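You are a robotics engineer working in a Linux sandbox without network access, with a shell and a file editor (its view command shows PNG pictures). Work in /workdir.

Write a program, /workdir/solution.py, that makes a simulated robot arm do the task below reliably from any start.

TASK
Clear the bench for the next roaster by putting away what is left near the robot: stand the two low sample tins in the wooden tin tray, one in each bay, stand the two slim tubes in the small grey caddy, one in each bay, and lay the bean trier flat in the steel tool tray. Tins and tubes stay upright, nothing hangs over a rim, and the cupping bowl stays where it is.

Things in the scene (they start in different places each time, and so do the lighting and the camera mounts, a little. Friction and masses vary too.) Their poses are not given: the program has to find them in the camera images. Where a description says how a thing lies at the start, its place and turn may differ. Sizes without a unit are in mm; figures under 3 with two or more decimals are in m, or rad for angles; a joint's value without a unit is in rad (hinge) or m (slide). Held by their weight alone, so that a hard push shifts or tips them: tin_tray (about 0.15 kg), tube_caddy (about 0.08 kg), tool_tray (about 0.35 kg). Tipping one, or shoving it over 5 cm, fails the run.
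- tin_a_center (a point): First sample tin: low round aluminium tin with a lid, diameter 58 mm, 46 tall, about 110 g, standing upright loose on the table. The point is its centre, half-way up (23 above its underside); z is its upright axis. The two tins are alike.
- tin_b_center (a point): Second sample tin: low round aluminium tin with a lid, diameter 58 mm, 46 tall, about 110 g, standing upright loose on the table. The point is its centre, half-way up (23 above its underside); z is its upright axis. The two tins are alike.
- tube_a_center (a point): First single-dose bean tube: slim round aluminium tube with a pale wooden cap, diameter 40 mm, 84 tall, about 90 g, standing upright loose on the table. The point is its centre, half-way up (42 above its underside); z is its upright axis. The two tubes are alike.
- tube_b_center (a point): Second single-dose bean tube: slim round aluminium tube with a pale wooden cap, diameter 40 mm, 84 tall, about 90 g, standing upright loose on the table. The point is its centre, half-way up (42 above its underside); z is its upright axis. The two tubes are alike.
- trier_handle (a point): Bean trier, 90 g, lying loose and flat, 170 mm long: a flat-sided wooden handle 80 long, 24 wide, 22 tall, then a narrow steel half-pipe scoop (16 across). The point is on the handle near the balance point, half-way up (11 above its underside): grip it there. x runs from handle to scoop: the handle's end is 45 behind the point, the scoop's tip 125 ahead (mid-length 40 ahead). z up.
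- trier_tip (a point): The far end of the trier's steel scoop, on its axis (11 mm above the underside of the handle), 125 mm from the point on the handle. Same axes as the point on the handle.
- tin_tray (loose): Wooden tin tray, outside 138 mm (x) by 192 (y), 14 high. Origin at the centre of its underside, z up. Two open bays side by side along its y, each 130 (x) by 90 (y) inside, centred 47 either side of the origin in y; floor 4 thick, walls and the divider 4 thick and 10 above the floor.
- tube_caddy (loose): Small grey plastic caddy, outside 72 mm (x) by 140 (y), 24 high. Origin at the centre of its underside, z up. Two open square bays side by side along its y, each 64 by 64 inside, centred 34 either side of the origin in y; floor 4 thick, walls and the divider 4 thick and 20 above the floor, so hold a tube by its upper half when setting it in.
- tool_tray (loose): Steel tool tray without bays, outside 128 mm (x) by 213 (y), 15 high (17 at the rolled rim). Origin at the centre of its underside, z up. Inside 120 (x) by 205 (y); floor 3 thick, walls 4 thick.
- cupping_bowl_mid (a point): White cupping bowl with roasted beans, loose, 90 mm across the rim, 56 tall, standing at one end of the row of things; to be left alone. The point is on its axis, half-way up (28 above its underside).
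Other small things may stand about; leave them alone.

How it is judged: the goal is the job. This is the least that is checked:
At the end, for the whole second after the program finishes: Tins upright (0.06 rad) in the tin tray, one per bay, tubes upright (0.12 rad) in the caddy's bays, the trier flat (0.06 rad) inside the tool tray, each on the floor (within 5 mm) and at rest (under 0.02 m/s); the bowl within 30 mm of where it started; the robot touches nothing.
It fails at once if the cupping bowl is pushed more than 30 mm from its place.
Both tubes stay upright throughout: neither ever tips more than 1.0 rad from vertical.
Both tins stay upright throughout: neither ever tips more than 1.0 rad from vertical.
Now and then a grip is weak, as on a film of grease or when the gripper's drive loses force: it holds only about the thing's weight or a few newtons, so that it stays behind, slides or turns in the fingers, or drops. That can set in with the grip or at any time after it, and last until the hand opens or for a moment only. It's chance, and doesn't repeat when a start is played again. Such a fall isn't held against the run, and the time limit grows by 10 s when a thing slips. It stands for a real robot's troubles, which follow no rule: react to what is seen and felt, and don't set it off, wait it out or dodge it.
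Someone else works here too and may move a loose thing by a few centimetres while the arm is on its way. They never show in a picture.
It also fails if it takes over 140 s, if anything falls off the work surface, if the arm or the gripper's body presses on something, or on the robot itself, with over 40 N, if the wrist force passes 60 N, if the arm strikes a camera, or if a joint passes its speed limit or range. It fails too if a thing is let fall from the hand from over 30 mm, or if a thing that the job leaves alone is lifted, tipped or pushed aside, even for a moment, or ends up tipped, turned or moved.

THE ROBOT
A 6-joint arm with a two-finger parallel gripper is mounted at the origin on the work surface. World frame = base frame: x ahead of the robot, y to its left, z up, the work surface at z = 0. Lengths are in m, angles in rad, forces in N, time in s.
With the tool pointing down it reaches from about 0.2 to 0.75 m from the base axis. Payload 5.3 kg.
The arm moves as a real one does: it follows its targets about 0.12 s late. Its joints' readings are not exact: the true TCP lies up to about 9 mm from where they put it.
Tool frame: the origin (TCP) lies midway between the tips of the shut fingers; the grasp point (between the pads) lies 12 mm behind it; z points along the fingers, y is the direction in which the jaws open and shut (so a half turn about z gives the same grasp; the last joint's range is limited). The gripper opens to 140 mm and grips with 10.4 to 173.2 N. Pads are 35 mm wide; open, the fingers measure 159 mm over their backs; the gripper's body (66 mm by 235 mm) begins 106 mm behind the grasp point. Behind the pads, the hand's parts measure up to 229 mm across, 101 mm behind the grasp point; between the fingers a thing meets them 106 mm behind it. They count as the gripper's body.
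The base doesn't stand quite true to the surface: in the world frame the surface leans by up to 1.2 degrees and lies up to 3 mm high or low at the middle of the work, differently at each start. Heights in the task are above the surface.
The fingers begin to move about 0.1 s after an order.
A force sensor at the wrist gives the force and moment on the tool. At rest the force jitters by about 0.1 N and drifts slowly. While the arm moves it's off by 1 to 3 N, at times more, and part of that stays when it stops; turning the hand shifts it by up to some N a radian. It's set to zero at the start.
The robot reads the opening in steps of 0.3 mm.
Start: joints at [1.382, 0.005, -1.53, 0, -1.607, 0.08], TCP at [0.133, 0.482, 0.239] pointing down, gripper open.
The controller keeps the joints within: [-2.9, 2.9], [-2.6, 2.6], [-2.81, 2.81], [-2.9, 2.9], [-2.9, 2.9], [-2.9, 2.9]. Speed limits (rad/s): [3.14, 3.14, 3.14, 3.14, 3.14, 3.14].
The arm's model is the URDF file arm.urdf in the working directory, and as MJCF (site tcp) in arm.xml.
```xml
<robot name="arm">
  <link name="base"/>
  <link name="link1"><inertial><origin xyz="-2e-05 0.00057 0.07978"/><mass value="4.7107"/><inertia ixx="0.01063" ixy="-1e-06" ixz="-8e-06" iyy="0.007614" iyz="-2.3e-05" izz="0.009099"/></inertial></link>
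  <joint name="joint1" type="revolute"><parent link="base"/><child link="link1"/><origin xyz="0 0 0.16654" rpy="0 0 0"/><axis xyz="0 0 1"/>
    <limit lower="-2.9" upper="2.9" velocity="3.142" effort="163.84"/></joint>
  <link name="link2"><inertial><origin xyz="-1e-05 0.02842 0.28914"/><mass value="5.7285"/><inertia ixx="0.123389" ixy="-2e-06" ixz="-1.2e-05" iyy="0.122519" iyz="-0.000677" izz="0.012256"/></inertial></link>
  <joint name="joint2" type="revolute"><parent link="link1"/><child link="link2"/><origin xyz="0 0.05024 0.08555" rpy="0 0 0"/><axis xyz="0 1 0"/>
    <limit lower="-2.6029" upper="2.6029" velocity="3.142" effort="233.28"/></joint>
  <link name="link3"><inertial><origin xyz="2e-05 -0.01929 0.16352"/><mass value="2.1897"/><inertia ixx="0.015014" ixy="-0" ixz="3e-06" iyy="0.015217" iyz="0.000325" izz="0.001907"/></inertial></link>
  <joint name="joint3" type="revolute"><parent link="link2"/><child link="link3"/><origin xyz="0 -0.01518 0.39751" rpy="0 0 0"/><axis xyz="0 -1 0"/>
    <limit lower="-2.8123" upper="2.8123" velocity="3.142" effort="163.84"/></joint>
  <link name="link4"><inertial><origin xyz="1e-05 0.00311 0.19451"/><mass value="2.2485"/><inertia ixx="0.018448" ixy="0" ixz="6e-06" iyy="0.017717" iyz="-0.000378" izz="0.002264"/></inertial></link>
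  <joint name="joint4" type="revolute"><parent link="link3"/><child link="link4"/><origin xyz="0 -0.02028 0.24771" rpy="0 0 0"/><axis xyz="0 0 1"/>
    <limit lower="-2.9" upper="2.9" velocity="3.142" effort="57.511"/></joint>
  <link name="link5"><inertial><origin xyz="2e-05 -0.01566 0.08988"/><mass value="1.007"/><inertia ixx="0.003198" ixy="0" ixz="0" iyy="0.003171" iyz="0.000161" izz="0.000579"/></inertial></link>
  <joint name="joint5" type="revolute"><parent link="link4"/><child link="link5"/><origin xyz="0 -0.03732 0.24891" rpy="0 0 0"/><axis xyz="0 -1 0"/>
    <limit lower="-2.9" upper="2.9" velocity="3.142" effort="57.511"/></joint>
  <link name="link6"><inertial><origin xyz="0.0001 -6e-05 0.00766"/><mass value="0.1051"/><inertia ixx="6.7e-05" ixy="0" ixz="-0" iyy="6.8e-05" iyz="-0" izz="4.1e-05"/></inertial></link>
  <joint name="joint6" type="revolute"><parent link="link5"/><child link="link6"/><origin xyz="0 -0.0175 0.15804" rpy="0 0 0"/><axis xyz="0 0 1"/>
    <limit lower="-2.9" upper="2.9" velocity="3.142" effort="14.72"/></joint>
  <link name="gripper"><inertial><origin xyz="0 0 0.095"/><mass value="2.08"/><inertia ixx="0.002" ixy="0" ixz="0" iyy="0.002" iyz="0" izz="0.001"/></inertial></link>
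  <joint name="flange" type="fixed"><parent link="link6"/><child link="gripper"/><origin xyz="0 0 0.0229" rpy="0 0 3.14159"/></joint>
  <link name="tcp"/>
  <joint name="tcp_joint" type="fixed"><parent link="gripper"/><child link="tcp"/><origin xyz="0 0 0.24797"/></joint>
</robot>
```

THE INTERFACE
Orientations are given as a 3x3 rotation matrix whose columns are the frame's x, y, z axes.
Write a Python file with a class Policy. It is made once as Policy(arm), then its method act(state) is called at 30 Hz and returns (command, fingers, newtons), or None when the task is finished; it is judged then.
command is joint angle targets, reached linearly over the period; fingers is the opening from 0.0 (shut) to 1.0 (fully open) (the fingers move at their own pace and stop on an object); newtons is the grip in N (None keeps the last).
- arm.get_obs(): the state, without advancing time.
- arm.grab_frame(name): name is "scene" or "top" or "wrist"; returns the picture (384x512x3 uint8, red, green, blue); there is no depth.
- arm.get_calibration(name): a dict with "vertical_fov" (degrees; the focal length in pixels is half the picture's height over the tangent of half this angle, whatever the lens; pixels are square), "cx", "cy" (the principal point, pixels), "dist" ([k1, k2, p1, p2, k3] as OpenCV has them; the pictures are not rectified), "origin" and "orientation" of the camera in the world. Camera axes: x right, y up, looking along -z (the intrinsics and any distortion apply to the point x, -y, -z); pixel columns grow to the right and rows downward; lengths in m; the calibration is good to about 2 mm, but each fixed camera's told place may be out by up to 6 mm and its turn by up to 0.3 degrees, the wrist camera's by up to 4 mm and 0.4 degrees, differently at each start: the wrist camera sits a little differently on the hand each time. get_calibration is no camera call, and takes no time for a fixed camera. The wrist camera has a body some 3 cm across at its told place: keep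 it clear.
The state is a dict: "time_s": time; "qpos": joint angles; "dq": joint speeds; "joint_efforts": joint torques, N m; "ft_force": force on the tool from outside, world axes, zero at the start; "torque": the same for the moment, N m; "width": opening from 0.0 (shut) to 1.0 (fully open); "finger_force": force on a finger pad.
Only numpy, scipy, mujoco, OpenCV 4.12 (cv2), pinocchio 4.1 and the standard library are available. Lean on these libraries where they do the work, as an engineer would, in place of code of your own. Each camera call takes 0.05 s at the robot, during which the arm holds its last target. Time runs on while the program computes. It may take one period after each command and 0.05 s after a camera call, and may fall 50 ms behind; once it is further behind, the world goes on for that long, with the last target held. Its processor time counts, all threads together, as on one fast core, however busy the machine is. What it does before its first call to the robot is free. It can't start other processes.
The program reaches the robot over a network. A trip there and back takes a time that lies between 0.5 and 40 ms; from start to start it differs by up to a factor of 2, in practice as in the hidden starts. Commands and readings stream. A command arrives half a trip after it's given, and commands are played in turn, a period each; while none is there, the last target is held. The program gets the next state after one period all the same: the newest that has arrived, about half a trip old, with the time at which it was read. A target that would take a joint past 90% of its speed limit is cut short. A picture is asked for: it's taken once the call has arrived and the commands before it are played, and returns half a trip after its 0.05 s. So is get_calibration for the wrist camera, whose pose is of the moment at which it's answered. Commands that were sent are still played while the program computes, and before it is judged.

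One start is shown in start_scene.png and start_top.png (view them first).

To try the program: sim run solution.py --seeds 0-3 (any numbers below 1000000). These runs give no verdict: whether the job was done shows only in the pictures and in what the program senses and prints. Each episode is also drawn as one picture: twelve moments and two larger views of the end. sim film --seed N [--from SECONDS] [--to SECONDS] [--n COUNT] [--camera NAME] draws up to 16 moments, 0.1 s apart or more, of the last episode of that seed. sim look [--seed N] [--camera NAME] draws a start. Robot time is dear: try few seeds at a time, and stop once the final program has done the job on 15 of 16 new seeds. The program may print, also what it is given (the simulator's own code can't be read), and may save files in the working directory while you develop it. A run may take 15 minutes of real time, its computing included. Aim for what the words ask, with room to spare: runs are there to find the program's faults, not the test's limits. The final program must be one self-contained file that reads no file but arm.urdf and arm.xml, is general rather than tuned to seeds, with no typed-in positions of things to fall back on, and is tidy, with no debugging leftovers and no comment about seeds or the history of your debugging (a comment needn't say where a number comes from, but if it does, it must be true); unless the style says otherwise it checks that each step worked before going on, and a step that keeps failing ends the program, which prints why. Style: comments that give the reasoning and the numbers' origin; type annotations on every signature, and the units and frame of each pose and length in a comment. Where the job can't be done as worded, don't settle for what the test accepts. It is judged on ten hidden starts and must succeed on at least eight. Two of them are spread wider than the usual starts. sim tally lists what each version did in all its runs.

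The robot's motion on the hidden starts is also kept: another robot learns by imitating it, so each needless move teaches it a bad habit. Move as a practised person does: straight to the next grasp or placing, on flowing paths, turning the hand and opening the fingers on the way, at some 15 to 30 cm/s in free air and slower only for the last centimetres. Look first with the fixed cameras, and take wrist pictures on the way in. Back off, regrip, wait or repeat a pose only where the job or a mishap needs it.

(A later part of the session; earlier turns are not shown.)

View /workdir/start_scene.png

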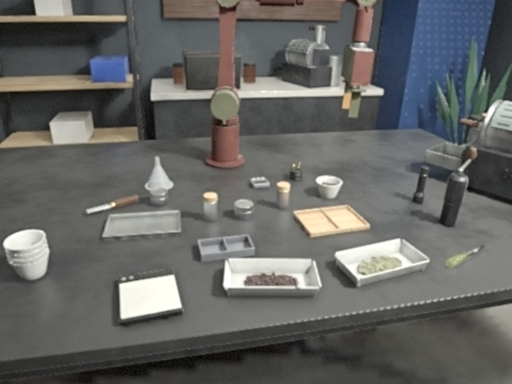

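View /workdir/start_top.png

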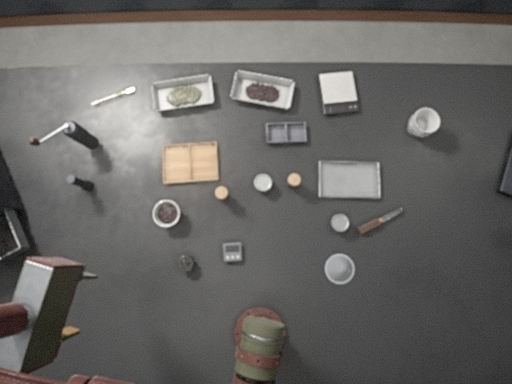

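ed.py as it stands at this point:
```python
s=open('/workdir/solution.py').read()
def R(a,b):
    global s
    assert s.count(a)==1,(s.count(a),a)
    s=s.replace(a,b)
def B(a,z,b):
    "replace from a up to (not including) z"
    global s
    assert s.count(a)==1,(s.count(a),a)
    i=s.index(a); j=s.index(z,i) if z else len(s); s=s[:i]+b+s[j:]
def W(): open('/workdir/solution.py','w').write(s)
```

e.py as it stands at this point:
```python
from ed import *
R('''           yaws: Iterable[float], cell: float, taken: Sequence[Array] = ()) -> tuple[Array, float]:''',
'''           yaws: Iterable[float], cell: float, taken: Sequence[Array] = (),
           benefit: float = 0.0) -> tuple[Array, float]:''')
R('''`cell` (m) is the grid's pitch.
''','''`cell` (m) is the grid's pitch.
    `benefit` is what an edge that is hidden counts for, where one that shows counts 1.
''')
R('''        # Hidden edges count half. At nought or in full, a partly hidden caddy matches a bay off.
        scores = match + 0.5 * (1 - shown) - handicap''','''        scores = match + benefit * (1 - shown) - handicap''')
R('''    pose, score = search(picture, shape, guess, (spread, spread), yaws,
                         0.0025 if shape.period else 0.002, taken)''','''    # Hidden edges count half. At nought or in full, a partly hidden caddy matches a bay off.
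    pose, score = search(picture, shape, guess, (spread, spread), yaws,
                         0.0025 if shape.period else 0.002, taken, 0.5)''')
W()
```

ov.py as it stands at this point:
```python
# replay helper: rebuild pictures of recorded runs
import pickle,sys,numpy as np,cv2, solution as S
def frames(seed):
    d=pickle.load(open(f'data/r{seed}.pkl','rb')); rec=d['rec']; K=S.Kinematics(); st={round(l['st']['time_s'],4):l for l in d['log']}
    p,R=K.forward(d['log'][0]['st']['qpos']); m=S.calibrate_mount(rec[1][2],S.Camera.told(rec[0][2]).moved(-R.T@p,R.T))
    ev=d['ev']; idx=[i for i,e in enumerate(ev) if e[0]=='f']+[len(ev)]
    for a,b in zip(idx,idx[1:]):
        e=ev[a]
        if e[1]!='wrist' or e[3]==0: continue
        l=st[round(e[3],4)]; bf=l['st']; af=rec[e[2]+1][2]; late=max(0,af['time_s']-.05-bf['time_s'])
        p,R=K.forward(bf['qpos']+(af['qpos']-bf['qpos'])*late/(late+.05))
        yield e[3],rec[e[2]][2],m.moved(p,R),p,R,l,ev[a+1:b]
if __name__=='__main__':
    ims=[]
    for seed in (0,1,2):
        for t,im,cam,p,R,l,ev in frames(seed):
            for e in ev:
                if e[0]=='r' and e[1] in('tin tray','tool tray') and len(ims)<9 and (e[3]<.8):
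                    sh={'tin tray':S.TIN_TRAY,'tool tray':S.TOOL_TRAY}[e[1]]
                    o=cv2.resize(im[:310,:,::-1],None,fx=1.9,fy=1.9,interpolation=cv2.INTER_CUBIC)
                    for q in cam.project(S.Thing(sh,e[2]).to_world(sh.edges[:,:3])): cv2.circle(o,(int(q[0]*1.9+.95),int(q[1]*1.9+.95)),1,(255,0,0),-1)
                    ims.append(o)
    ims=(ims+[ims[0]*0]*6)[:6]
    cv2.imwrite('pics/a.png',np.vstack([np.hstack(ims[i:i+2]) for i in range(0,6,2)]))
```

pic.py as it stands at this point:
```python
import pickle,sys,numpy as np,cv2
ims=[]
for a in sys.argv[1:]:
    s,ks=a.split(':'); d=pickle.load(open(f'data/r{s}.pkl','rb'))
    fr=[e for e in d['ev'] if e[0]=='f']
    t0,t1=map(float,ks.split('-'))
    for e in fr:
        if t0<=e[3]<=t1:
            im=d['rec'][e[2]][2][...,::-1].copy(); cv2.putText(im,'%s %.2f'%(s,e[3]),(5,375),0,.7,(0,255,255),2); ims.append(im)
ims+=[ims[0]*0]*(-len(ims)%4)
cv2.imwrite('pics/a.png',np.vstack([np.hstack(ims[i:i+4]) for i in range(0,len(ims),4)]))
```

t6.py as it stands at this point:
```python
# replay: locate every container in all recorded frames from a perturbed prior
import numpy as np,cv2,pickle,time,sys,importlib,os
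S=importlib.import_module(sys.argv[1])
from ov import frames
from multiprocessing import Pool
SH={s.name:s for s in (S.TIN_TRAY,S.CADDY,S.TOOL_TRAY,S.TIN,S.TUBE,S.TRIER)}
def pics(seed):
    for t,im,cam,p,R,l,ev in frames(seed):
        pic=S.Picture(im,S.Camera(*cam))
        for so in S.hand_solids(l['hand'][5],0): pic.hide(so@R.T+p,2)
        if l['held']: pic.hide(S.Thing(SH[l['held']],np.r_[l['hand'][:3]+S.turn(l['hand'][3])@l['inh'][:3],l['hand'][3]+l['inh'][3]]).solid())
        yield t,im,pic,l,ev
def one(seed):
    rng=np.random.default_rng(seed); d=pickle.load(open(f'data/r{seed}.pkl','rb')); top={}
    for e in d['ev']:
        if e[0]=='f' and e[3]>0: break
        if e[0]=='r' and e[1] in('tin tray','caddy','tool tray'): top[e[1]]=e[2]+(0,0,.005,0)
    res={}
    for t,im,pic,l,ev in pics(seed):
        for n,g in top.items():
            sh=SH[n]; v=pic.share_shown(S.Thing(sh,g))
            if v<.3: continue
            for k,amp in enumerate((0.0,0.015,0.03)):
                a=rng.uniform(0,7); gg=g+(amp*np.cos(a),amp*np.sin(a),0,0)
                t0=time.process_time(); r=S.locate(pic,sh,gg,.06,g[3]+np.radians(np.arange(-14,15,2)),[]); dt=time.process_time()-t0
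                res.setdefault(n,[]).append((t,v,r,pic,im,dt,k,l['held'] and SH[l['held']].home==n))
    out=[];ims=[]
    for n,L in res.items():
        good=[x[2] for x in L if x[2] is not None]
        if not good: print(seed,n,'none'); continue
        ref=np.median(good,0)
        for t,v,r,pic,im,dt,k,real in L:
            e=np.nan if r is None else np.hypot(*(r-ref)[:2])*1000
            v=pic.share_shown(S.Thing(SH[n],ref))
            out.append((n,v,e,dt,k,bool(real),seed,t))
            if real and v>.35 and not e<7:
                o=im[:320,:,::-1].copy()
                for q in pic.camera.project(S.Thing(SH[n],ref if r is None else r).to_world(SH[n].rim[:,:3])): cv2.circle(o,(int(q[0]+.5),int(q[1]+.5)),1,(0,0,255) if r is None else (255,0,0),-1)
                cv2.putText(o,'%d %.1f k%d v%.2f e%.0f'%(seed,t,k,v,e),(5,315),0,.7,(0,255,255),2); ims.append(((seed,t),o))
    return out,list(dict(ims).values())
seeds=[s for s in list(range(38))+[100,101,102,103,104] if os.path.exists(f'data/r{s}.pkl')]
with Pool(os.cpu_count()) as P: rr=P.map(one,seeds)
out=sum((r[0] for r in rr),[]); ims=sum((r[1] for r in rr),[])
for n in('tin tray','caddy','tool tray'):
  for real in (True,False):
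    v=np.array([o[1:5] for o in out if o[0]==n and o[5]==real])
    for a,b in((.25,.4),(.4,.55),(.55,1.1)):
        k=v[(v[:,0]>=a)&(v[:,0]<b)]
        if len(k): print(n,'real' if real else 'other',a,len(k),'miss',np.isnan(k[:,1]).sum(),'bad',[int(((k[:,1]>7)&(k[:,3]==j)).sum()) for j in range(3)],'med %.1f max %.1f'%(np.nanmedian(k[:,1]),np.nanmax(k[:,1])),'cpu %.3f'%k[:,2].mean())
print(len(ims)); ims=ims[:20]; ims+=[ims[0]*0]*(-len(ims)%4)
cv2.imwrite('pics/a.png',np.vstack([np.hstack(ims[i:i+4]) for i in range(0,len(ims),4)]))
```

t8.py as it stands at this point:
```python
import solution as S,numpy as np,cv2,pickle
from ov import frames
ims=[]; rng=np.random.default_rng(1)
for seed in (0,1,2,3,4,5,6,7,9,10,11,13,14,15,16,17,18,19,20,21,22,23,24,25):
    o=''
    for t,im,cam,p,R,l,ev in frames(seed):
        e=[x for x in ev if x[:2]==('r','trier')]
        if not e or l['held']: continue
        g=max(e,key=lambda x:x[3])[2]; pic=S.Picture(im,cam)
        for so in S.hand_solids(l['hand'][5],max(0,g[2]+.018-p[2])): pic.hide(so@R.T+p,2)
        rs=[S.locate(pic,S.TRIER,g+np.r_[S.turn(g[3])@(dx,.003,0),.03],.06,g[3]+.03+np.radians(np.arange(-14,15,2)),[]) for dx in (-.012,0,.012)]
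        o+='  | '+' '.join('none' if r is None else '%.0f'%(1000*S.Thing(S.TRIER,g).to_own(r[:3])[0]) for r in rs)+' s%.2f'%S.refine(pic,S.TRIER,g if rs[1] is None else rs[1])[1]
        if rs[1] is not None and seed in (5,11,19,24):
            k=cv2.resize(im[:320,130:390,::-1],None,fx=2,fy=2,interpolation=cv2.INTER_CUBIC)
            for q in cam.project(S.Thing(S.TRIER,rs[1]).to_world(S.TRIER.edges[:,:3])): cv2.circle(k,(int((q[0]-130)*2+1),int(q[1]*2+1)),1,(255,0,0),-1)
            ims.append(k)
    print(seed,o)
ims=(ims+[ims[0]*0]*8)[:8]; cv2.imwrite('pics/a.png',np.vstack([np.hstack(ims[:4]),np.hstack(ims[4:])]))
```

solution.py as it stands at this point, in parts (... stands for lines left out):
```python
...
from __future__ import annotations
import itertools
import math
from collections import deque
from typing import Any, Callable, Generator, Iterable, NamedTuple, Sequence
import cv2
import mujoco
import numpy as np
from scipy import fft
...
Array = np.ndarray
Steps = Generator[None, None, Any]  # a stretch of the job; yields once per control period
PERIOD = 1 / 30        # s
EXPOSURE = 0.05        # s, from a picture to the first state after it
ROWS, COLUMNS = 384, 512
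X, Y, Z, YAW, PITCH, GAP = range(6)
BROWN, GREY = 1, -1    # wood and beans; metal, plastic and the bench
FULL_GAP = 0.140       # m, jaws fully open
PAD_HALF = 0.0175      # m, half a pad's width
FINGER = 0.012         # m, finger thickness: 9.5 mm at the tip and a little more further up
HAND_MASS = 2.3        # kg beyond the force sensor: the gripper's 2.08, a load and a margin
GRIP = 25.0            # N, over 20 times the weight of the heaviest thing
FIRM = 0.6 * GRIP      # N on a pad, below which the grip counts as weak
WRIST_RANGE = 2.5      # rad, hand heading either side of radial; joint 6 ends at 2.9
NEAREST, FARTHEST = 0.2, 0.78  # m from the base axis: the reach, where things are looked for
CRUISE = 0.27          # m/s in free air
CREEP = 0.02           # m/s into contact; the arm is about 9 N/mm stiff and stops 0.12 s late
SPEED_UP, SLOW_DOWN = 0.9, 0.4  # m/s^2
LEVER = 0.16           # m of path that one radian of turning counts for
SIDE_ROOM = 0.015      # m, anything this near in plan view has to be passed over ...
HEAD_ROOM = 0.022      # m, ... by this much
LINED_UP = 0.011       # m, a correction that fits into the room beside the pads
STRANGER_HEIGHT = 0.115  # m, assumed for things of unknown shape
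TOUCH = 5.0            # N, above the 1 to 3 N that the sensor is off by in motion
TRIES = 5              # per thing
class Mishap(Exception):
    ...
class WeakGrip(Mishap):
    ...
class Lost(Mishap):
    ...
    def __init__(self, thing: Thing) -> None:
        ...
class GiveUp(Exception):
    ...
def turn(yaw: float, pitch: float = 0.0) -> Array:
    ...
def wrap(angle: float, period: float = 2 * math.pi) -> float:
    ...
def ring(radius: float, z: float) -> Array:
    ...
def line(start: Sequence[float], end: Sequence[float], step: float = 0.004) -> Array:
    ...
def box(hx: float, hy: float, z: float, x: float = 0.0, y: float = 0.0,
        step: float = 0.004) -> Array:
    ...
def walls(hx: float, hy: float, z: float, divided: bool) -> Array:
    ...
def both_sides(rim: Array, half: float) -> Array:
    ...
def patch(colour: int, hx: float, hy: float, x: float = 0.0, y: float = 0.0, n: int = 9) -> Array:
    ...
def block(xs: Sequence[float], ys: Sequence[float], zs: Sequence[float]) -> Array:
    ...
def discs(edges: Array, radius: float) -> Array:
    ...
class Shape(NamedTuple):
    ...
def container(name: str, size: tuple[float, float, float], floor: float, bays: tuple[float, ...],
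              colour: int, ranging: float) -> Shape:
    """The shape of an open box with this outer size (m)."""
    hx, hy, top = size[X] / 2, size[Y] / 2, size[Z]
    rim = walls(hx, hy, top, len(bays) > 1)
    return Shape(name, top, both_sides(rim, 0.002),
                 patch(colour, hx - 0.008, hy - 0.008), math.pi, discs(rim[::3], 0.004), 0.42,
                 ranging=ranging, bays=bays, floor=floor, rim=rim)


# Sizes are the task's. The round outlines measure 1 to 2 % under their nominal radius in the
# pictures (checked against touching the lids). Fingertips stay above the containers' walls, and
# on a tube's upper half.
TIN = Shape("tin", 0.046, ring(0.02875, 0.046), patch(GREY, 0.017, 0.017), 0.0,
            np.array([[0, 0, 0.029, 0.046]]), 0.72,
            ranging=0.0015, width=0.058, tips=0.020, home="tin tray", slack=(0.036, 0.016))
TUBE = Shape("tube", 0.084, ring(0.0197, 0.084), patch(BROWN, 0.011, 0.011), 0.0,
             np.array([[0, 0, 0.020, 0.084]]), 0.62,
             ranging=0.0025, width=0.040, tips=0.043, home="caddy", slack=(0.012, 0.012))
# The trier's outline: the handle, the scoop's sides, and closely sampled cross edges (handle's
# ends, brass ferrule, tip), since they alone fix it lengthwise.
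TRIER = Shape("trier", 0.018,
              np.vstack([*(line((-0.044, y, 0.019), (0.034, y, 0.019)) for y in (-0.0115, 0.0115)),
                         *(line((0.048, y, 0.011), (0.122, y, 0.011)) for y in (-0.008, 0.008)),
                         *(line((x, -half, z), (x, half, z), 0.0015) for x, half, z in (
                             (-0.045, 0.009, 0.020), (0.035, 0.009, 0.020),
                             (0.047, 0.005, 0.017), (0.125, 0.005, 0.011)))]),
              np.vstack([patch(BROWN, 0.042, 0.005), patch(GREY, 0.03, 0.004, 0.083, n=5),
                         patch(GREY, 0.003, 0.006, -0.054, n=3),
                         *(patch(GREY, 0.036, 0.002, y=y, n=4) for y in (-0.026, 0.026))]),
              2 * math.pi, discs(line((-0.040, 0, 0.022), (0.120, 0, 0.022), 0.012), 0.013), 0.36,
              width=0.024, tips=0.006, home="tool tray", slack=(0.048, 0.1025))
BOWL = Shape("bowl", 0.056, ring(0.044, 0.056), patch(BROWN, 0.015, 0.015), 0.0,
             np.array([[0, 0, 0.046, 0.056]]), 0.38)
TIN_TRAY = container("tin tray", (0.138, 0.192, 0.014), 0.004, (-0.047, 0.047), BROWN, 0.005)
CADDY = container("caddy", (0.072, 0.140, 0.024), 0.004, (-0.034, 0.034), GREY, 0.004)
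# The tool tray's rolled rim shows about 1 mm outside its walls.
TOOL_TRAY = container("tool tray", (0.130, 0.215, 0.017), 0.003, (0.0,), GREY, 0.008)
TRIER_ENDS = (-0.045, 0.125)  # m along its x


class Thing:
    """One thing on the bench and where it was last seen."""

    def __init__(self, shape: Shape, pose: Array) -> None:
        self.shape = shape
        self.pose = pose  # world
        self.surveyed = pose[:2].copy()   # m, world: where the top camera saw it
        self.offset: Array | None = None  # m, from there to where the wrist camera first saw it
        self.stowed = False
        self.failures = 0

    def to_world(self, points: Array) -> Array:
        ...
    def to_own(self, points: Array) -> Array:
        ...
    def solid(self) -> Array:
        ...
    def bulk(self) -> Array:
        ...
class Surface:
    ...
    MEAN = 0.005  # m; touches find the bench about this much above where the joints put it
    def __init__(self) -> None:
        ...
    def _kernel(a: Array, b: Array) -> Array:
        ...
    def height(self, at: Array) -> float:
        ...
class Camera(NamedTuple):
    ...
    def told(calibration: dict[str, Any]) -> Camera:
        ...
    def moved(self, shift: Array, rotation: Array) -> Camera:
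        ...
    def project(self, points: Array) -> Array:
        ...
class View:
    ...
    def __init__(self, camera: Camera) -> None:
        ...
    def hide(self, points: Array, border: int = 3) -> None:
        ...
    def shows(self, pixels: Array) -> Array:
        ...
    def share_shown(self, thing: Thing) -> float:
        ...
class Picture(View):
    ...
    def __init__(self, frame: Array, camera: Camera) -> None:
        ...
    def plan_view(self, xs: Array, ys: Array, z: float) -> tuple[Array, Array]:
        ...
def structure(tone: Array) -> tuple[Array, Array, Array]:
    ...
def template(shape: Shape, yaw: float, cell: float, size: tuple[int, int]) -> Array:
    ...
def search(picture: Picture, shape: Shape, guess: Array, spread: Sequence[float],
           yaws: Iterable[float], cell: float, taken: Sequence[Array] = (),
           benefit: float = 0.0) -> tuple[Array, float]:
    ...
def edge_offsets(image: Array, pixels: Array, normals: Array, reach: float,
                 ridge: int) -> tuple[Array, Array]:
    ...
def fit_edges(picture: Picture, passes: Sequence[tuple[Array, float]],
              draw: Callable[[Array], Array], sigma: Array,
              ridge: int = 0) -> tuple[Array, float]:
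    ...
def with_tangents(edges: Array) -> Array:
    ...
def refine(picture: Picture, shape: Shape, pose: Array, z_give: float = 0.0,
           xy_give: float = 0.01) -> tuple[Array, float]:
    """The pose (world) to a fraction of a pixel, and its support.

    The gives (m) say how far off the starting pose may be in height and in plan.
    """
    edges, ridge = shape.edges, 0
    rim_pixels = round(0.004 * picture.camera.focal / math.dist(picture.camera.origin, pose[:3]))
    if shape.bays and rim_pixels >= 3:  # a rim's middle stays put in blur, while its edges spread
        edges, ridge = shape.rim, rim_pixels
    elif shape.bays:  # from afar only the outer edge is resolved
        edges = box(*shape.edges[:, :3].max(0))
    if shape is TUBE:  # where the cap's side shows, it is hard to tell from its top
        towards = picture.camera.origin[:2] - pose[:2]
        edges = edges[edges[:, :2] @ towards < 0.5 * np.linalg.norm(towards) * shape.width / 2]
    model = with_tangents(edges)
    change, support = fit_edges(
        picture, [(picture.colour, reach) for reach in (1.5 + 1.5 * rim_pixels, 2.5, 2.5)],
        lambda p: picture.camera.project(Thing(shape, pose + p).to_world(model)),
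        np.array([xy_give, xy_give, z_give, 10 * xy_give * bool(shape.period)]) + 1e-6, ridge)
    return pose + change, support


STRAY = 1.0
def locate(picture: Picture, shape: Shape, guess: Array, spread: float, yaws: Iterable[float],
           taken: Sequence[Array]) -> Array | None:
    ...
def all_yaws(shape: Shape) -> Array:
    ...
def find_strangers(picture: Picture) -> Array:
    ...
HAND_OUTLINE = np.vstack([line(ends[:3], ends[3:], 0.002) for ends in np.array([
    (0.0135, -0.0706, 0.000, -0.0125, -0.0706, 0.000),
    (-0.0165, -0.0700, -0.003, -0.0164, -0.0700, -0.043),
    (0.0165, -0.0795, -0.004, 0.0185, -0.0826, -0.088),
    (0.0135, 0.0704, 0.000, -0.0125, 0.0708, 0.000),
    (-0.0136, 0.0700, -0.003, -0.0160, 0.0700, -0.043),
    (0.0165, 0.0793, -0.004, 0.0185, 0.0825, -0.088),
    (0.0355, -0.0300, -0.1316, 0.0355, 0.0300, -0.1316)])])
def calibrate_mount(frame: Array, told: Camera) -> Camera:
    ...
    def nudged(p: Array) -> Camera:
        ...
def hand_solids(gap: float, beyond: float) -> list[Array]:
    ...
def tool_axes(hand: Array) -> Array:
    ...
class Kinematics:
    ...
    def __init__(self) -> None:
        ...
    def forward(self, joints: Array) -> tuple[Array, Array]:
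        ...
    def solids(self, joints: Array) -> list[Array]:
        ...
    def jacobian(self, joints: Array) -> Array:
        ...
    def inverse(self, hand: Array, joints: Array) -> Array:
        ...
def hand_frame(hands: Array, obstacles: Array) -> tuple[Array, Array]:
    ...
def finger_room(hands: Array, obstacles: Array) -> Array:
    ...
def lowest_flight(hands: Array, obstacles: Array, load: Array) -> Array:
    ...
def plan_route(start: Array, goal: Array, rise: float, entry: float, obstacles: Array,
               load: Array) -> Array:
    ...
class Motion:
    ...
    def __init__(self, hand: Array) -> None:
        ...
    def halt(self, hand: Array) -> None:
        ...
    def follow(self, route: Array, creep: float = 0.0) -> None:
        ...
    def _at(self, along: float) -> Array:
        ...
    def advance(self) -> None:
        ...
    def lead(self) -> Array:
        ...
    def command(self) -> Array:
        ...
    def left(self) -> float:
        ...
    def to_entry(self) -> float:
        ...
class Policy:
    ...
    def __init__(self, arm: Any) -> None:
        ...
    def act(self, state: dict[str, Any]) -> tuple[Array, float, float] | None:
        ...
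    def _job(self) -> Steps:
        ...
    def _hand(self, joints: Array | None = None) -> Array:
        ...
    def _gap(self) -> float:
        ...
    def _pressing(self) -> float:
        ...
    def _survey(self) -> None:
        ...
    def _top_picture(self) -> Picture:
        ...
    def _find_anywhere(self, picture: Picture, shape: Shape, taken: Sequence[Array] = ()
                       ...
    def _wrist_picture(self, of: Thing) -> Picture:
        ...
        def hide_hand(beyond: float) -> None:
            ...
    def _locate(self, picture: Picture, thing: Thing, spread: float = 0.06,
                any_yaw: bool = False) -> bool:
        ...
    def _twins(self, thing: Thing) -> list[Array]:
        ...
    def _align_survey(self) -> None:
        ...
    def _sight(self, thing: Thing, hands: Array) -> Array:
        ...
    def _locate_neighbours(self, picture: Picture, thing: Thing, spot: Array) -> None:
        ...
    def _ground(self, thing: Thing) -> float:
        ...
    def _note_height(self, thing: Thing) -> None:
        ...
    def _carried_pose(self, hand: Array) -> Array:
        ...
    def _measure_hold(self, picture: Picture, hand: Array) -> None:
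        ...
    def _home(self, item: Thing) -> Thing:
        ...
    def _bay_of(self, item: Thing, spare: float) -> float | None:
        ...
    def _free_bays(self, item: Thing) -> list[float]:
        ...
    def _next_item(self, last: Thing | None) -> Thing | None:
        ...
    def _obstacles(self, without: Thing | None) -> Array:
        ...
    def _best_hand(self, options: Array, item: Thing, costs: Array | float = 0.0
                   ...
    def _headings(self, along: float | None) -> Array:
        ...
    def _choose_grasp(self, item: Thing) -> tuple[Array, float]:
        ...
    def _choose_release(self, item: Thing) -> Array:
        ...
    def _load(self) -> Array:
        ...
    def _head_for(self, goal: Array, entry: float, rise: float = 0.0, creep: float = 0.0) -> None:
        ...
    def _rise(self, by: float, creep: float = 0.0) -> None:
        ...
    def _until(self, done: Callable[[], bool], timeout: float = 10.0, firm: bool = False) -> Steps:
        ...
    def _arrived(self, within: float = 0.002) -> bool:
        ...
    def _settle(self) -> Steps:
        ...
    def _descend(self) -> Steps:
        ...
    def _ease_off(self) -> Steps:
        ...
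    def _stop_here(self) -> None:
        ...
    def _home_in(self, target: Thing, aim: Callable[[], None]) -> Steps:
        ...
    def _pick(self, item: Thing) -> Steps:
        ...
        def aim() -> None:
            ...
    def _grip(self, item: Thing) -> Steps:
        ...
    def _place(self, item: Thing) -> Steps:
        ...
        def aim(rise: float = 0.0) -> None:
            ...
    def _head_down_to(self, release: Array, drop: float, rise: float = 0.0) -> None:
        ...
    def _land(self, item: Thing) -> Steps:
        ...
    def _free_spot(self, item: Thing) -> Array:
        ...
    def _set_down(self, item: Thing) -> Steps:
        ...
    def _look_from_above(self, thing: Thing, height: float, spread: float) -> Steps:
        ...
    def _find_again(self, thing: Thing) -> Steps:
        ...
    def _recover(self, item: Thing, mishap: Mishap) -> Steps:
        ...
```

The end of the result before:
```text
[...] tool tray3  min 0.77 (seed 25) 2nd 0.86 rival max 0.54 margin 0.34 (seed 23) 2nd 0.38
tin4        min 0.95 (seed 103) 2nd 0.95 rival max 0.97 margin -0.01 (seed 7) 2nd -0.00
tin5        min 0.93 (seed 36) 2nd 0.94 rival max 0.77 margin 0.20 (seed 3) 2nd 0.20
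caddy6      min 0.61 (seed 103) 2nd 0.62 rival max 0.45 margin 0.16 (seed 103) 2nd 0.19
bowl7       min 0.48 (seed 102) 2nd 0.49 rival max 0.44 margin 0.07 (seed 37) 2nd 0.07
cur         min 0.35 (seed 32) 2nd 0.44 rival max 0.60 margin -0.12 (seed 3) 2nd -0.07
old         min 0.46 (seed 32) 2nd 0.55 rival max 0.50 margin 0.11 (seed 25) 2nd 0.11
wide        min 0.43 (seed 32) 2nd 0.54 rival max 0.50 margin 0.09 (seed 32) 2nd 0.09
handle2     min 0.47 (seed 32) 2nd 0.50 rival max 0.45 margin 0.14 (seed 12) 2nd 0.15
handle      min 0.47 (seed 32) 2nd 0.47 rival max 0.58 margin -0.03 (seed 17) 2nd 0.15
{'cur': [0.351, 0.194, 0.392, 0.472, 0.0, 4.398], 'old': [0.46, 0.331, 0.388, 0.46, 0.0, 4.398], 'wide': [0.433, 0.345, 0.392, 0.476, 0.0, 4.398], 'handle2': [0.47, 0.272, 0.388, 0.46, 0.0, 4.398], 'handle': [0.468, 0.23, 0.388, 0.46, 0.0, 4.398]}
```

```bash
cd /workdir && cat t8.py; cat > e.py <<'E'
from ed import *
B("# The trier's outline: the handle, the scoop's","              np.vstack([patch(BROWN, 0.042",'''SCOOP = np.vstack([line((0.048, y, 0.011), (0.122, y, 0.011)) for y in (-0.008, 0.008)])
TRIER = Shape("trier", 0.018, np.vstack([box(0.040, 0.012, 0.019, x=-0.005, step=0.002), SCOOP]),
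''')
R('''2 * math.pi, discs(line((-0.040, 0, 0.022), (0.120, 0, 0.022), 0.012), 0.013), 0.36,''','''2 * math.pi, discs(line((-0.040, 0, 0.022), (0.120, 0, 0.022), 0.012), 0.013), 0.33,''')
R('''TRIER_ENDS = (-0.045, 0.125)  # m along its x
''','''TRIER_ENDS = (-0.045, 0.125)  # m along its x
# For the fine fit, the trier's cross edges (handle's ends, brass ferrule, tip) are sampled closely,
# since they alone fix it lengthwise.
TRIER_DETAIL = np.vstack([
    SCOOP, *(line((-0.044, y, 0.019), (0.034, y, 0.019)) for y in (-0.0115, 0.0115)),
    *(line((x, -half, z), (x, half, z), 0.0015) for x, half, z in (
        (-0.045, 0.009, 0.020), (0.035, 0.009, 0.020), (0.047, 0.005, 0.017), (0.125, 0.005, 0.011)))])
''')
R('''    edges, ridge = shape.edges, 0
''','''    edges, ridge = TRIER_DETAIL if shape is TRIER else shape.edges, 0
''')
W()
E
python e.py
cat > t12.py <<'E'
# replay: locate items in frames where the run looked for them
import numpy as np,cv2,pickle,time,sys,importlib,os
S=importlib.import_module(sys.argv[1])
from ov import frames
from multiprocessing import Pool
SH={s.name:s for s in (S.TIN,S.TUBE,S.TRIER)}
def one(seed):
    rng=np.random.default_rng(seed); out=[]; ims=[]
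    for t,im,cam,p,R,l,ev in frames(seed):
        if l['held'] or not ev or ev[0][0]!='s' or ev[0][1] not in SH: continue
        n=ev[0][1]; sh=SH[n]; fits=[]
        for e in ev[1:]:
            if e[0]!='r': break
            fits.append(e)
        if not fits: continue
        ref=max(fits,key=lambda e:e[3]); 
        if ref[3]<.45: continue
        ref=ref[2]
        pic=S.Picture(im,S.Camera(*cam))
        for so in S.hand_solids(l['hand'][5],max(0,ref[2]+sh.top-p[2])): pic.hide(so@R.T+p,2)
        for k,amp in enumerate((0.0,0.01,0.03)):
            a=rng.uniform(0,7); gg=ref+(amp*np.cos(a),amp*np.sin(a),0,0); gg[2]=ev[0][2][2]
            r=S.locate(pic,sh,gg,.06,ref[3]+np.radians(np.arange(-14,15,2)) if sh.period else [0.],[])
            e=np.nan if r is None else np.hypot(*(r-ref)[:2])*1000
            out.append((n,e,k))
            if not e<5:
                o=im[:320,:,::-1].copy()
                for q in pic.camera.project(S.Thing(sh,ref if r is None else r).to_world(sh.edges[:,:3])): cv2.circle(o,(int(q[0]+.5),int(q[1]+.5)),1,(0,0,255) if r is None else (255,0,0),-1)
                cv2.putText(o,'%d %.1f k%d e%.0f'%(seed,t,k,e),(5,315),0,.7,(0,255,255),2); ims.append(((seed,t),o))
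    return out,list(dict(ims).values())
seeds=[s for s in list(range(38))+[100,101,102,103,104] if os.path.exists(f'data/r{s}.pkl')]
with Pool(4) as P: rr=P.map(one,seeds)
out=sum((r[0] for r in rr),[]); ims=sum((r[1] for r in rr),[])
for n in SH:
    k=np.array([o[1:] for o in out if o[0]==n]); print(n,len(k),'miss',np.isnan(k[:,0]).sum(),'bad',[int(((k[:,0]>5)&(k[:,1]==j)).sum()) for j in range(3)],'med %.1f max %.1f'%(np.nanmedian(k[:,0]),np.nanmax(k[:,0])))
print(len(ims)); ims=ims[:20]; ims+=[ims[0]*0]*(-len(ims)%4)
cv2.imwrite('pics/a.png',np.vstack([np.hstack(ims[i:i+4]) for i in range(0,len(ims),4)]))
E
export OMP_NUM_THREADS=1; python t12.py v2; python t12.py solution
```

View /workdir/pics/a.png

```text
import solution as S,numpy as np,cv2,pickle
from ov import frames
ims=[]; rng=np.random.default_rng(1)
for seed in (0,1,2,3,4,5,6,7,9,10,11,13,14,15,16,17,18,19,20,21,22,23,24,25):
    o=''
    for t,im,cam,p,R,l,ev in frames(seed):
        e=[x for x in ev if x[:2]==('r','trier')]
        if not e or l['held']: continue
        g=max(e,key=lambda x:x[3])[2]; pic=S.Picture(im,cam)
        for so in S.hand_solids(l['hand'][5],max(0,g[2]+.018-p[2])): pic.hide(so@R.T+p,2)
        rs=[S.locate(pic,S.TRIER,g+np.r_[S.turn(g[3])@(dx,.003,0),.03],.06,g[3]+.03+np.radians(np.arange(-14,15,2)),[]) for dx in (-.012,0,.012)]
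        o+='  | '+' '.join('none' if r is None else '%.0f'%(1000*S.Thing(S.TRIER,g).to_own(r[:3])[0]) for r in rs)+' s%.2f'%S.refine(pic,S.TRIER,g if rs[1] is None else rs[1])[1]
        if rs[1] is not None and seed in (5,11,19,24):
            k=cv2.resize(im[:320,130:390,::-1],None,fx=2,fy=2,interpolation=cv2.INTER_CUBIC)
            for q in cam.project(S.Thing(S.TRIER,rs[1]).to_world(S.TRIER.edges[:,:3])): cv2.circle(k,(int((q[0]-130)*2+1),int(q[1]*2+1)),1,(255,0,0),-1)
            ims.append(k)
    print(seed,o)
ims=(ims+[ims[0]*0]*8)[:8]; cv2.imwrite('pics/a.png',np.vstack([np.hstack(ims[:4]),np.hstack(ims[4:])]))
tin 669 miss 8 bad [4, 5, 5] med 0.0 max 8.1
tube 555 miss 4 bad [0, 2, 4] med 0.1 max 79.1
trier 366 miss 1 bad [3, 9, 6] med 0.4 max 35.2
34
tin 669 miss 6 bad [4, 5, 7] med 0.0 max 11.0
tube 555 miss 3 bad [0, 2, 4] med 0.1 max 79.1
trier 366 miss 0 bad [5, 7, 7] med 0.4 max 16.3
27
```

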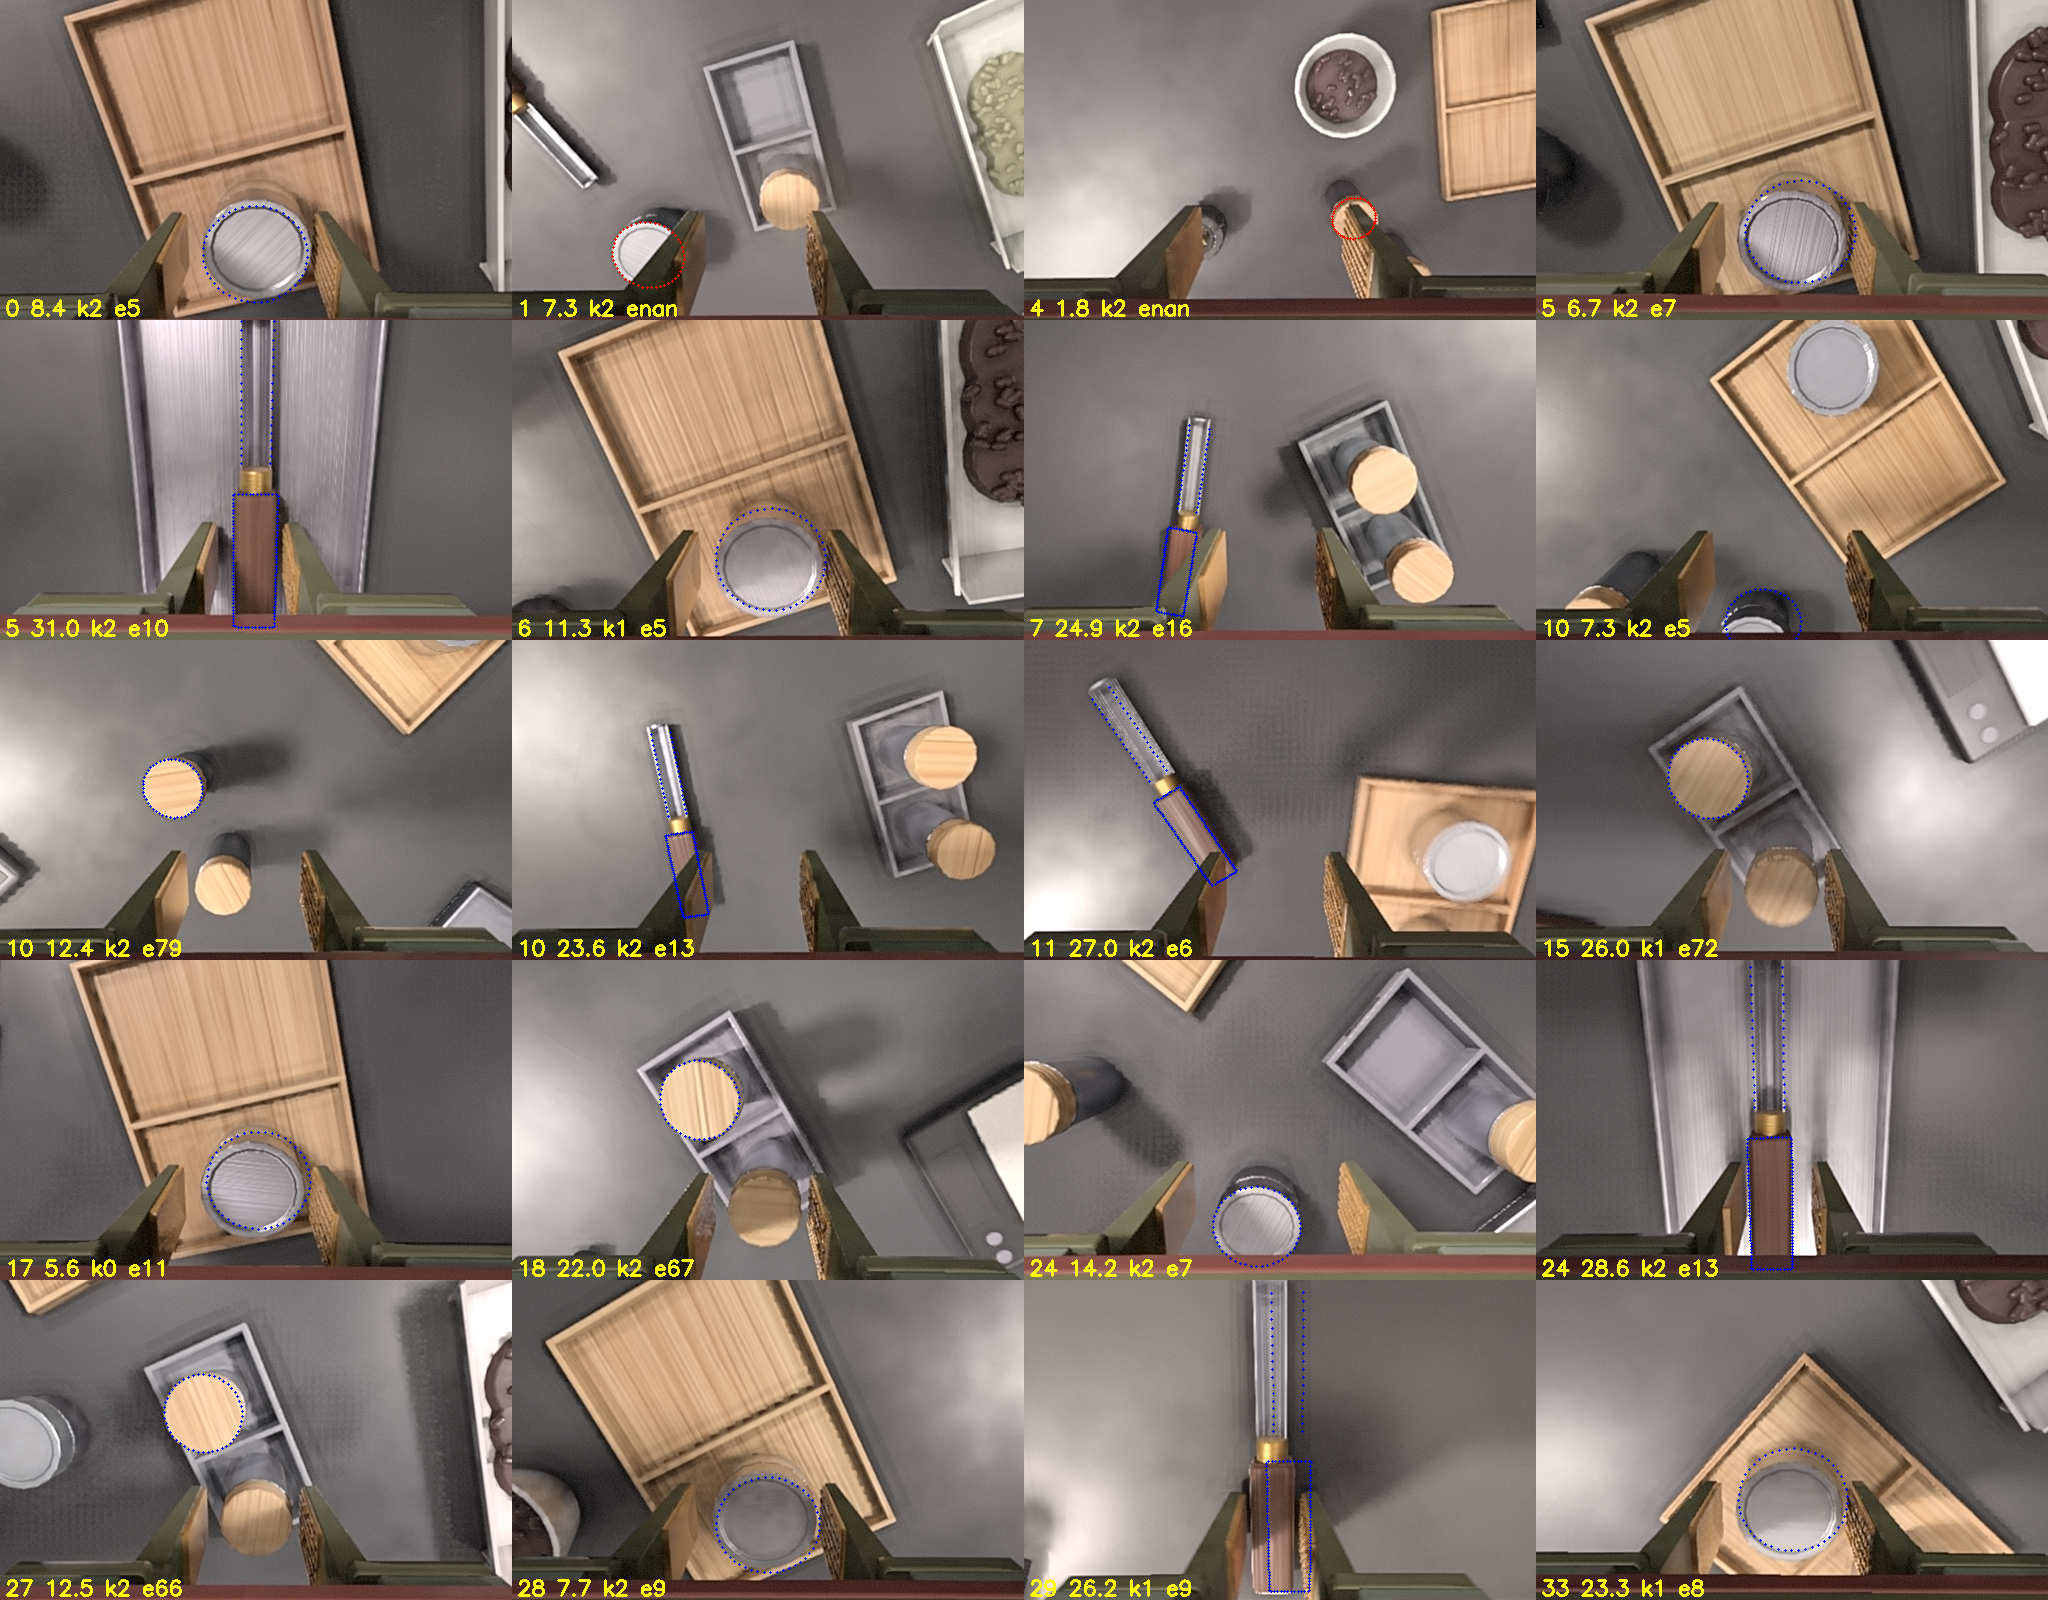

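```bash
cd /workdir && python - <<'E'
import pickle,numpy as np
np.set_printoptions(precision=4,suppress=True,linewidth=200)
d=pickle.load(open('data/r29.pkl','rb')); L=d['log']
f=np.array([np.linalg.norm(l['st']['ft_force']) for l in L]); i=f.argmax()
for l in L[i-28:i+22]: print('%.2f'%l['st']['time_s'],l['hand'][[0,1,2,5]],l['cmd'][[0,1,2,5]],l['st']['ft_force'].round(1),'%.1f'%l['st']['finger_force'],l['held'],l['jaws'],'%.1f'%l['press'],l['inh'][:3])
for s in list(range(26,38)):
    try: L=pickle.load(open(f'data/r{s}.pkl','rb'))['log']
    except: continue
    f=np.array([np.linalg.norm(l['st']['ft_force']) for l in L]); print(s,f.max().round(1),round(L[f.argmax()]['st']['time_s'],1),end='; ')
E
```

```text
45.77 [ 0.4403 -0.3447  0.0832  0.024 ] [ 0.4318 -0.3473  0.0513  0.038 ] [-5.4 -4.7  0.2] 25.0 trier 0.0 0.7 [-0.0002  0.     -0.006 ]
45.81 [ 0.438  -0.3447  0.0763  0.024 ] [ 0.4312 -0.3473  0.0459  0.038 ] [-4.6 -4.9 -2.4] 25.0 trier 0.0 -2.0 [-0.0002  0.     -0.006 ]
45.84 [ 0.4364 -0.3448  0.0703  0.024 ] [ 0.4308 -0.3473  0.0409  0.038 ] [-5.1 -4.3 -2.6] 25.0 trier 0.0 -2.1 [-0.0002  0.     -0.006 ]
45.88 [ 0.4353 -0.345   0.0652  0.024 ] [ 0.4305 -0.3473  0.0364  0.038 ] [-4.7 -5.7 -2.8] 25.0 trier 0.0 -2.3 [-0.0002  0.     -0.006 ]
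45.91 [ 0.4347 -0.3453  0.0604  0.024 ] [ 0.4303 -0.3473  0.0323  0.038 ] [-4.3 -4.9 -2. ] 25.0 trier 0.0 -1.6 [-0.0002  0.     -0.006 ]
45.94 [ 0.4344 -0.3455  0.0557  0.024 ] [ 0.4302 -0.3473  0.0288  0.038 ] [-4.2 -6.4 -1.8] 25.0 trier 0.0 -1.4 [-0.0002  0.     -0.006 ]
45.98 [ 0.4341 -0.3457  0.0512  0.024 ] [ 0.4302 -0.3473  0.0257  0.038 ] [-3.5 -5.3 -1.4] 25.0 trier 0.0 -1.0 [-0.0002  0.     -0.006 ]
46.01 [ 0.4339 -0.3459  0.0467  0.024 ] [ 0.4302 -0.3473  0.023   0.038 ] [-4.4 -4.9  0.2] 25.0 trier 0.0 0.5 [-0.0002  0.     -0.006 ]
46.04 [ 0.4338 -0.3461  0.0423  0.024 ] [ 0.4302 -0.3473  0.0209  0.038 ] [-3.6 -3.9 -1. ] 25.0 trier 0.0 -0.6 [-0.0002  0.     -0.006 ]
46.08 [ 0.4336 -0.3464  0.038   0.024 ] [ 0.4302 -0.3473  0.0193  0.038 ] [-3.8 -5.1 -1.5] 25.0 trier 0.0 -1.2 [-0.0002  0.     -0.006 ]
46.11 [ 0.4333 -0.3465  0.034   0.024 ] [ 0.4302 -0.3473  0.0181  0.038 ] [-5.1 -5.  -0.9] 25.0 trier 0.0 -0.5 [-0.0002  0.     -0.006 ]
46.14 [ 0.4329 -0.3466  0.0304  0.024 ] [ 0.4302 -0.3473  0.0172  0.038 ] [-5.1 -4.6 -1.2] 25.0 trier 0.0 -0.8 [-0.0002  0.     -0.006 ]
46.17 [ 0.4325 -0.3466  0.0272  0.024 ] [ 0.4302 -0.3473  0.0165  0.038 ] [-6.  -4.7 -1. ] 25.0 trier 0.0 -0.5 [-0.0002  0.     -0.006 ]
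46.21 [ 0.4322 -0.3467  0.0246  0.024 ] [ 0.4302 -0.3473  0.0159  0.038 ] [-4.4 -4.8 -1.1] 25.0 trier 0.0 -0.7 [-0.0002  0.     -0.006 ]
46.24 [ 0.4318 -0.3467  0.0225  0.024 ] [ 0.4302 -0.3473  0.0152  0.038 ] [-4.8 -4.4 -0.2] 25.0 trier 0.0 0.3 [-0.0002  0.     -0.006 ]
46.27 [ 0.4315 -0.3468  0.0208  0.024 ] [ 0.4302 -0.3473  0.0145  0.038 ] [-5.2 -5.2 -0.2] 25.0 trier 0.0 0.2 [-0.0002  0.     -0.006 ]
46.31 [ 0.4313 -0.3469  0.0194  0.024 ] [ 0.4302 -0.3473  0.0139  0.038 ] [-5.1 -4.8  0.2] 25.0 trier 0.0 0.7 [-0.0002  0.     -0.006 ]
46.34 [ 0.4311 -0.347   0.0182  0.024 ] [ 0.4302 -0.3473  0.0132  0.038 ] [-4.5 -5.2 -0.7] 25.0 trier 0.0 -0.1 [-0.0002  0.     -0.006 ]
46.38 [ 0.431  -0.347   0.0171  0.024 ] [ 0.4302 -0.3473  0.0125  0.038 ] [-4.2 -5.  -1.3] 25.0 trier 0.0 -0.7 [-0.0002  0.     -0.006 ]
46.41 [ 0.4308 -0.3471  0.0161  0.024 ] [ 0.4302 -0.3473  0.0119  0.038 ] [-4.3 -4.9 -1.3] 25.0 trier 0.0 -0.6 [-0.0002  0.     -0.006 ]
46.44 [ 0.4307 -0.3472  0.0151  0.024 ] [ 0.4302 -0.3473  0.0112  0.038 ] [-5.2 -4.5 -1.1] 25.0 trier 0.0 -0.2 [-0.0002  0.     -0.006 ]
46.48 [ 0.4306 -0.3472  0.0143  0.024 ] [ 0.4302 -0.3473  0.0105  0.038 ] [-5.1 -4.9 -1. ] 25.0 trier 0.0 -0.1 [-0.0002  0.     -0.006 ]
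46.51 [ 0.4306 -0.3473  0.0137  0.024 ] [ 0.4302 -0.3473  0.0137  0.038 ] [-6.6 -0.4 16.3] 27.2 None None 17.2 [-0.0002  0.     -0.006 ]
46.54 [ 0.4306 -0.3473  0.0137  0.024 ] [ 0.4302 -0.3473  0.0137  0.038 ] [-8.2 -0.2 22.6] 27.4 None None 23.3 [-0.0002  0.     -0.006 ]
46.58 [ 0.4306 -0.3473  0.0137  0.024 ] [ 0.4302 -0.3473  0.0137  0.038 ] [-8.3 -0.1 22.7] 27.5 None None 23.2 [-0.0002  0.     -0.006 ]
46.61 [ 0.4306 -0.3473  0.0137  0.024 ] [ 0.4302 -0.3473  0.0137  0.038 ] [-8.3 -0.  22.3] 27.4 None None 22.9 [-0.0002  0.     -0.006 ]
46.64 [ 0.4299 -0.3473  0.0135  0.0273] [ 0.4302 -0.3473  0.0137  0.038 ] [-31.1   0.1  25.1] 12.6 None None 25.7 [-0.0002  0.     -0.006 ]
46.67 [ 0.4296 -0.3476  0.0135  0.0323] [ 0.4302 -0.3473  0.014   0.038 ] [-28.5  -0.9  27.2] 13.5 None None 27.5 [-0.0002  0.     -0.006 ]
46.76 [ 0.4289 -0.3478  0.0136  0.0369] [ 0.4302 -0.3473  0.0147  0.038 ] [-30.   -0.2  31.7] 15.9 None None 31.9 [-0.0002  0.     -0.006 ]
46.79 [ 0.4286 -0.3477  0.0136  0.0372] [ 0.4302 -0.3473  0.0162  0.038 ] [-29.1   0.2  32.3] 16.1 None None 32.7 [-0.0002  0.     -0.006 ]
46.83 [ 0.4285 -0.3477  0.0136  0.0375] [ 0.4302 -0.3473  0.0187  0.038 ] [-27.9   0.1  32. ] 15.9 None None 32.3 [-0.0002  0.     -0.006 ]
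46.86 [ 0.4284 -0.3477  0.0136  0.0375] [ 0.4302 -0.3473  0.0222  0.038 ] [-25.4  -1.5  30.5] 15.2 None None 30.7 [-0.0002  0.     -0.006 ]
46.89 [ 0.4284 -0.3477  0.0136  0.0379] [ 0.4302 -0.3473  0.0267  0.038 ] [-21.3  -4.5  27.4] 13.7 None None 27.6 [-0.0002  0.     -0.006 ]
46.92 [ 0.4283 -0.3476  0.0137  0.0379] [ 0.4302 -0.3473  0.0322  0.038 ] [-15.4  -9.2  19.3] 10.3 None None 19.5 [-0.0002  0.     -0.006 ]
46.96 [ 0.4283 -0.3473  0.0141  0.0379] [ 0.4302 -0.3473  0.0387  0.038 ] [-1.9 -2.8 -1.5] 0.0 None None -1.2 [-0.0002  0.     -0.006 ]
46.99 [ 0.4276 -0.347   0.0153  0.0379] [ 0.4306 -0.3474  0.0461  0.038 ] [-6.  -6.1 -3.9] 0.0 None None -3.6 [-0.0002  0.     -0.006 ]
47.02 [ 0.4267 -0.3463  0.0182  0.0379] [ 0.4325 -0.3481  0.0537  0.038 ] [-5.7 -4.9 -4.9] 0.0 None None -4.6 [-0.0002  0.     -0.006 ]
47.06 [ 0.4262 -0.3459  0.0229  0.0379] [ 0.4362 -0.3493  0.0605  0.038 ] [-6.4 -3.4 -4. ] 0.0 None None -3.7 [-0.0002  0.     -0.006 ]
47.09 [ 0.4264 -0.3461  0.0289  0.0379] [ 0.442  -0.3513  0.0661  0.038 ] [-7.  -4.9 -2. ] 0.0 None None -1.3 [-0.0002  0.     -0.006 ]
47.12 [ 0.4274 -0.3468  0.0356  0.0379] [ 0.4495 -0.3537  0.0699  0.038 ] [-7.7 -4.3 -1.7] 0.0 None None -1.0 [-0.0002  0.     -0.006 ]
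47.16 [ 0.4296 -0.3481  0.0426  0.0379] [ 0.4576 -0.3565  0.0723  0.038 ] [-9.5 -4.7 -2.6] 0.0 None None -1.7 [-0.0002  0.     -0.006 ]
47.19 [ 0.4334 -0.3501  0.0503  0.0379] [ 0.4659 -0.3592  0.074   0.038 ] [-10.4  -3.1   0.5] 0.0 None None 1.4 [-0.0002  0.     -0.006 ]
47.23 [ 0.4393 -0.3527  0.0576  0.0379] [ 0.4742 -0.362   0.0751  0.038 ] [-8.8 -3.3  0.6] 0.0 None None -1.0 [-0.0002  0.     -0.006 ]
47.26 [ 0.4464 -0.3557  0.0634  0.0379] [ 0.4823 -0.3647  0.0757  0.038 ] [-7.5 -3.9  2.8] 0.0 None None 0.5 [-0.0002  0.     -0.006 ]
47.29 [ 0.454  -0.3587  0.0676  0.0379] [ 0.49   -0.3673  0.0761  0.038 ] [-6.4 -5.   1.6] 0.0 None None -0.7 [-0.0002  0.     -0.006 ]
47.33 [ 0.462  -0.3616  0.0705  0.0379] [ 0.4974 -0.3697  0.0763  0.038 ] [-3.4 -4.5  0.5] 0.0 None None -1.7 [-0.0002  0.     -0.006 ]
47.36 [ 0.4699 -0.3644  0.0724  0.0379] [ 0.5042 -0.372   0.0762  0.038 ] [-3.5 -4.5  1.3] 0.0 None None -0.6 [-0.0002  0.     -0.006 ]
47.39 [ 0.4777 -0.3672  0.0736  0.0379] [ 0.5107 -0.3742  0.0761  0.038 ] [-4.3 -5.   1.7] 0.0 None None 0.3 [-0.0002  0.     -0.006 ]
47.42 [ 0.4853 -0.3698  0.0743  0.0379] [ 0.5167 -0.3762  0.0758  0.038 ] [-4.5 -5.4  0.5] 0.0 None None -0.6 [-0.0002  0.     -0.006 ]
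47.46 [ 0.4925 -0.3722  0.0746  0.0379] [ 0.5223 -0.378   0.0754  0.038 ] [-5.1 -5.6  1.2] 0.0 None None 0.3 [-0.0002  0.     -0.006 ]
26 16.0 12.7; 27 19.0 39.4; 28 17.2 36.6; 29 43.7 46.8; 30 33.8 7.0; 31 17.4 16.0; 32 0.0 0.0; 33 15.3 13.1; 34 18.4 6.9; 35 16.1 21.5; 36 16.7 12.2; 37 17.5 25.0;
```

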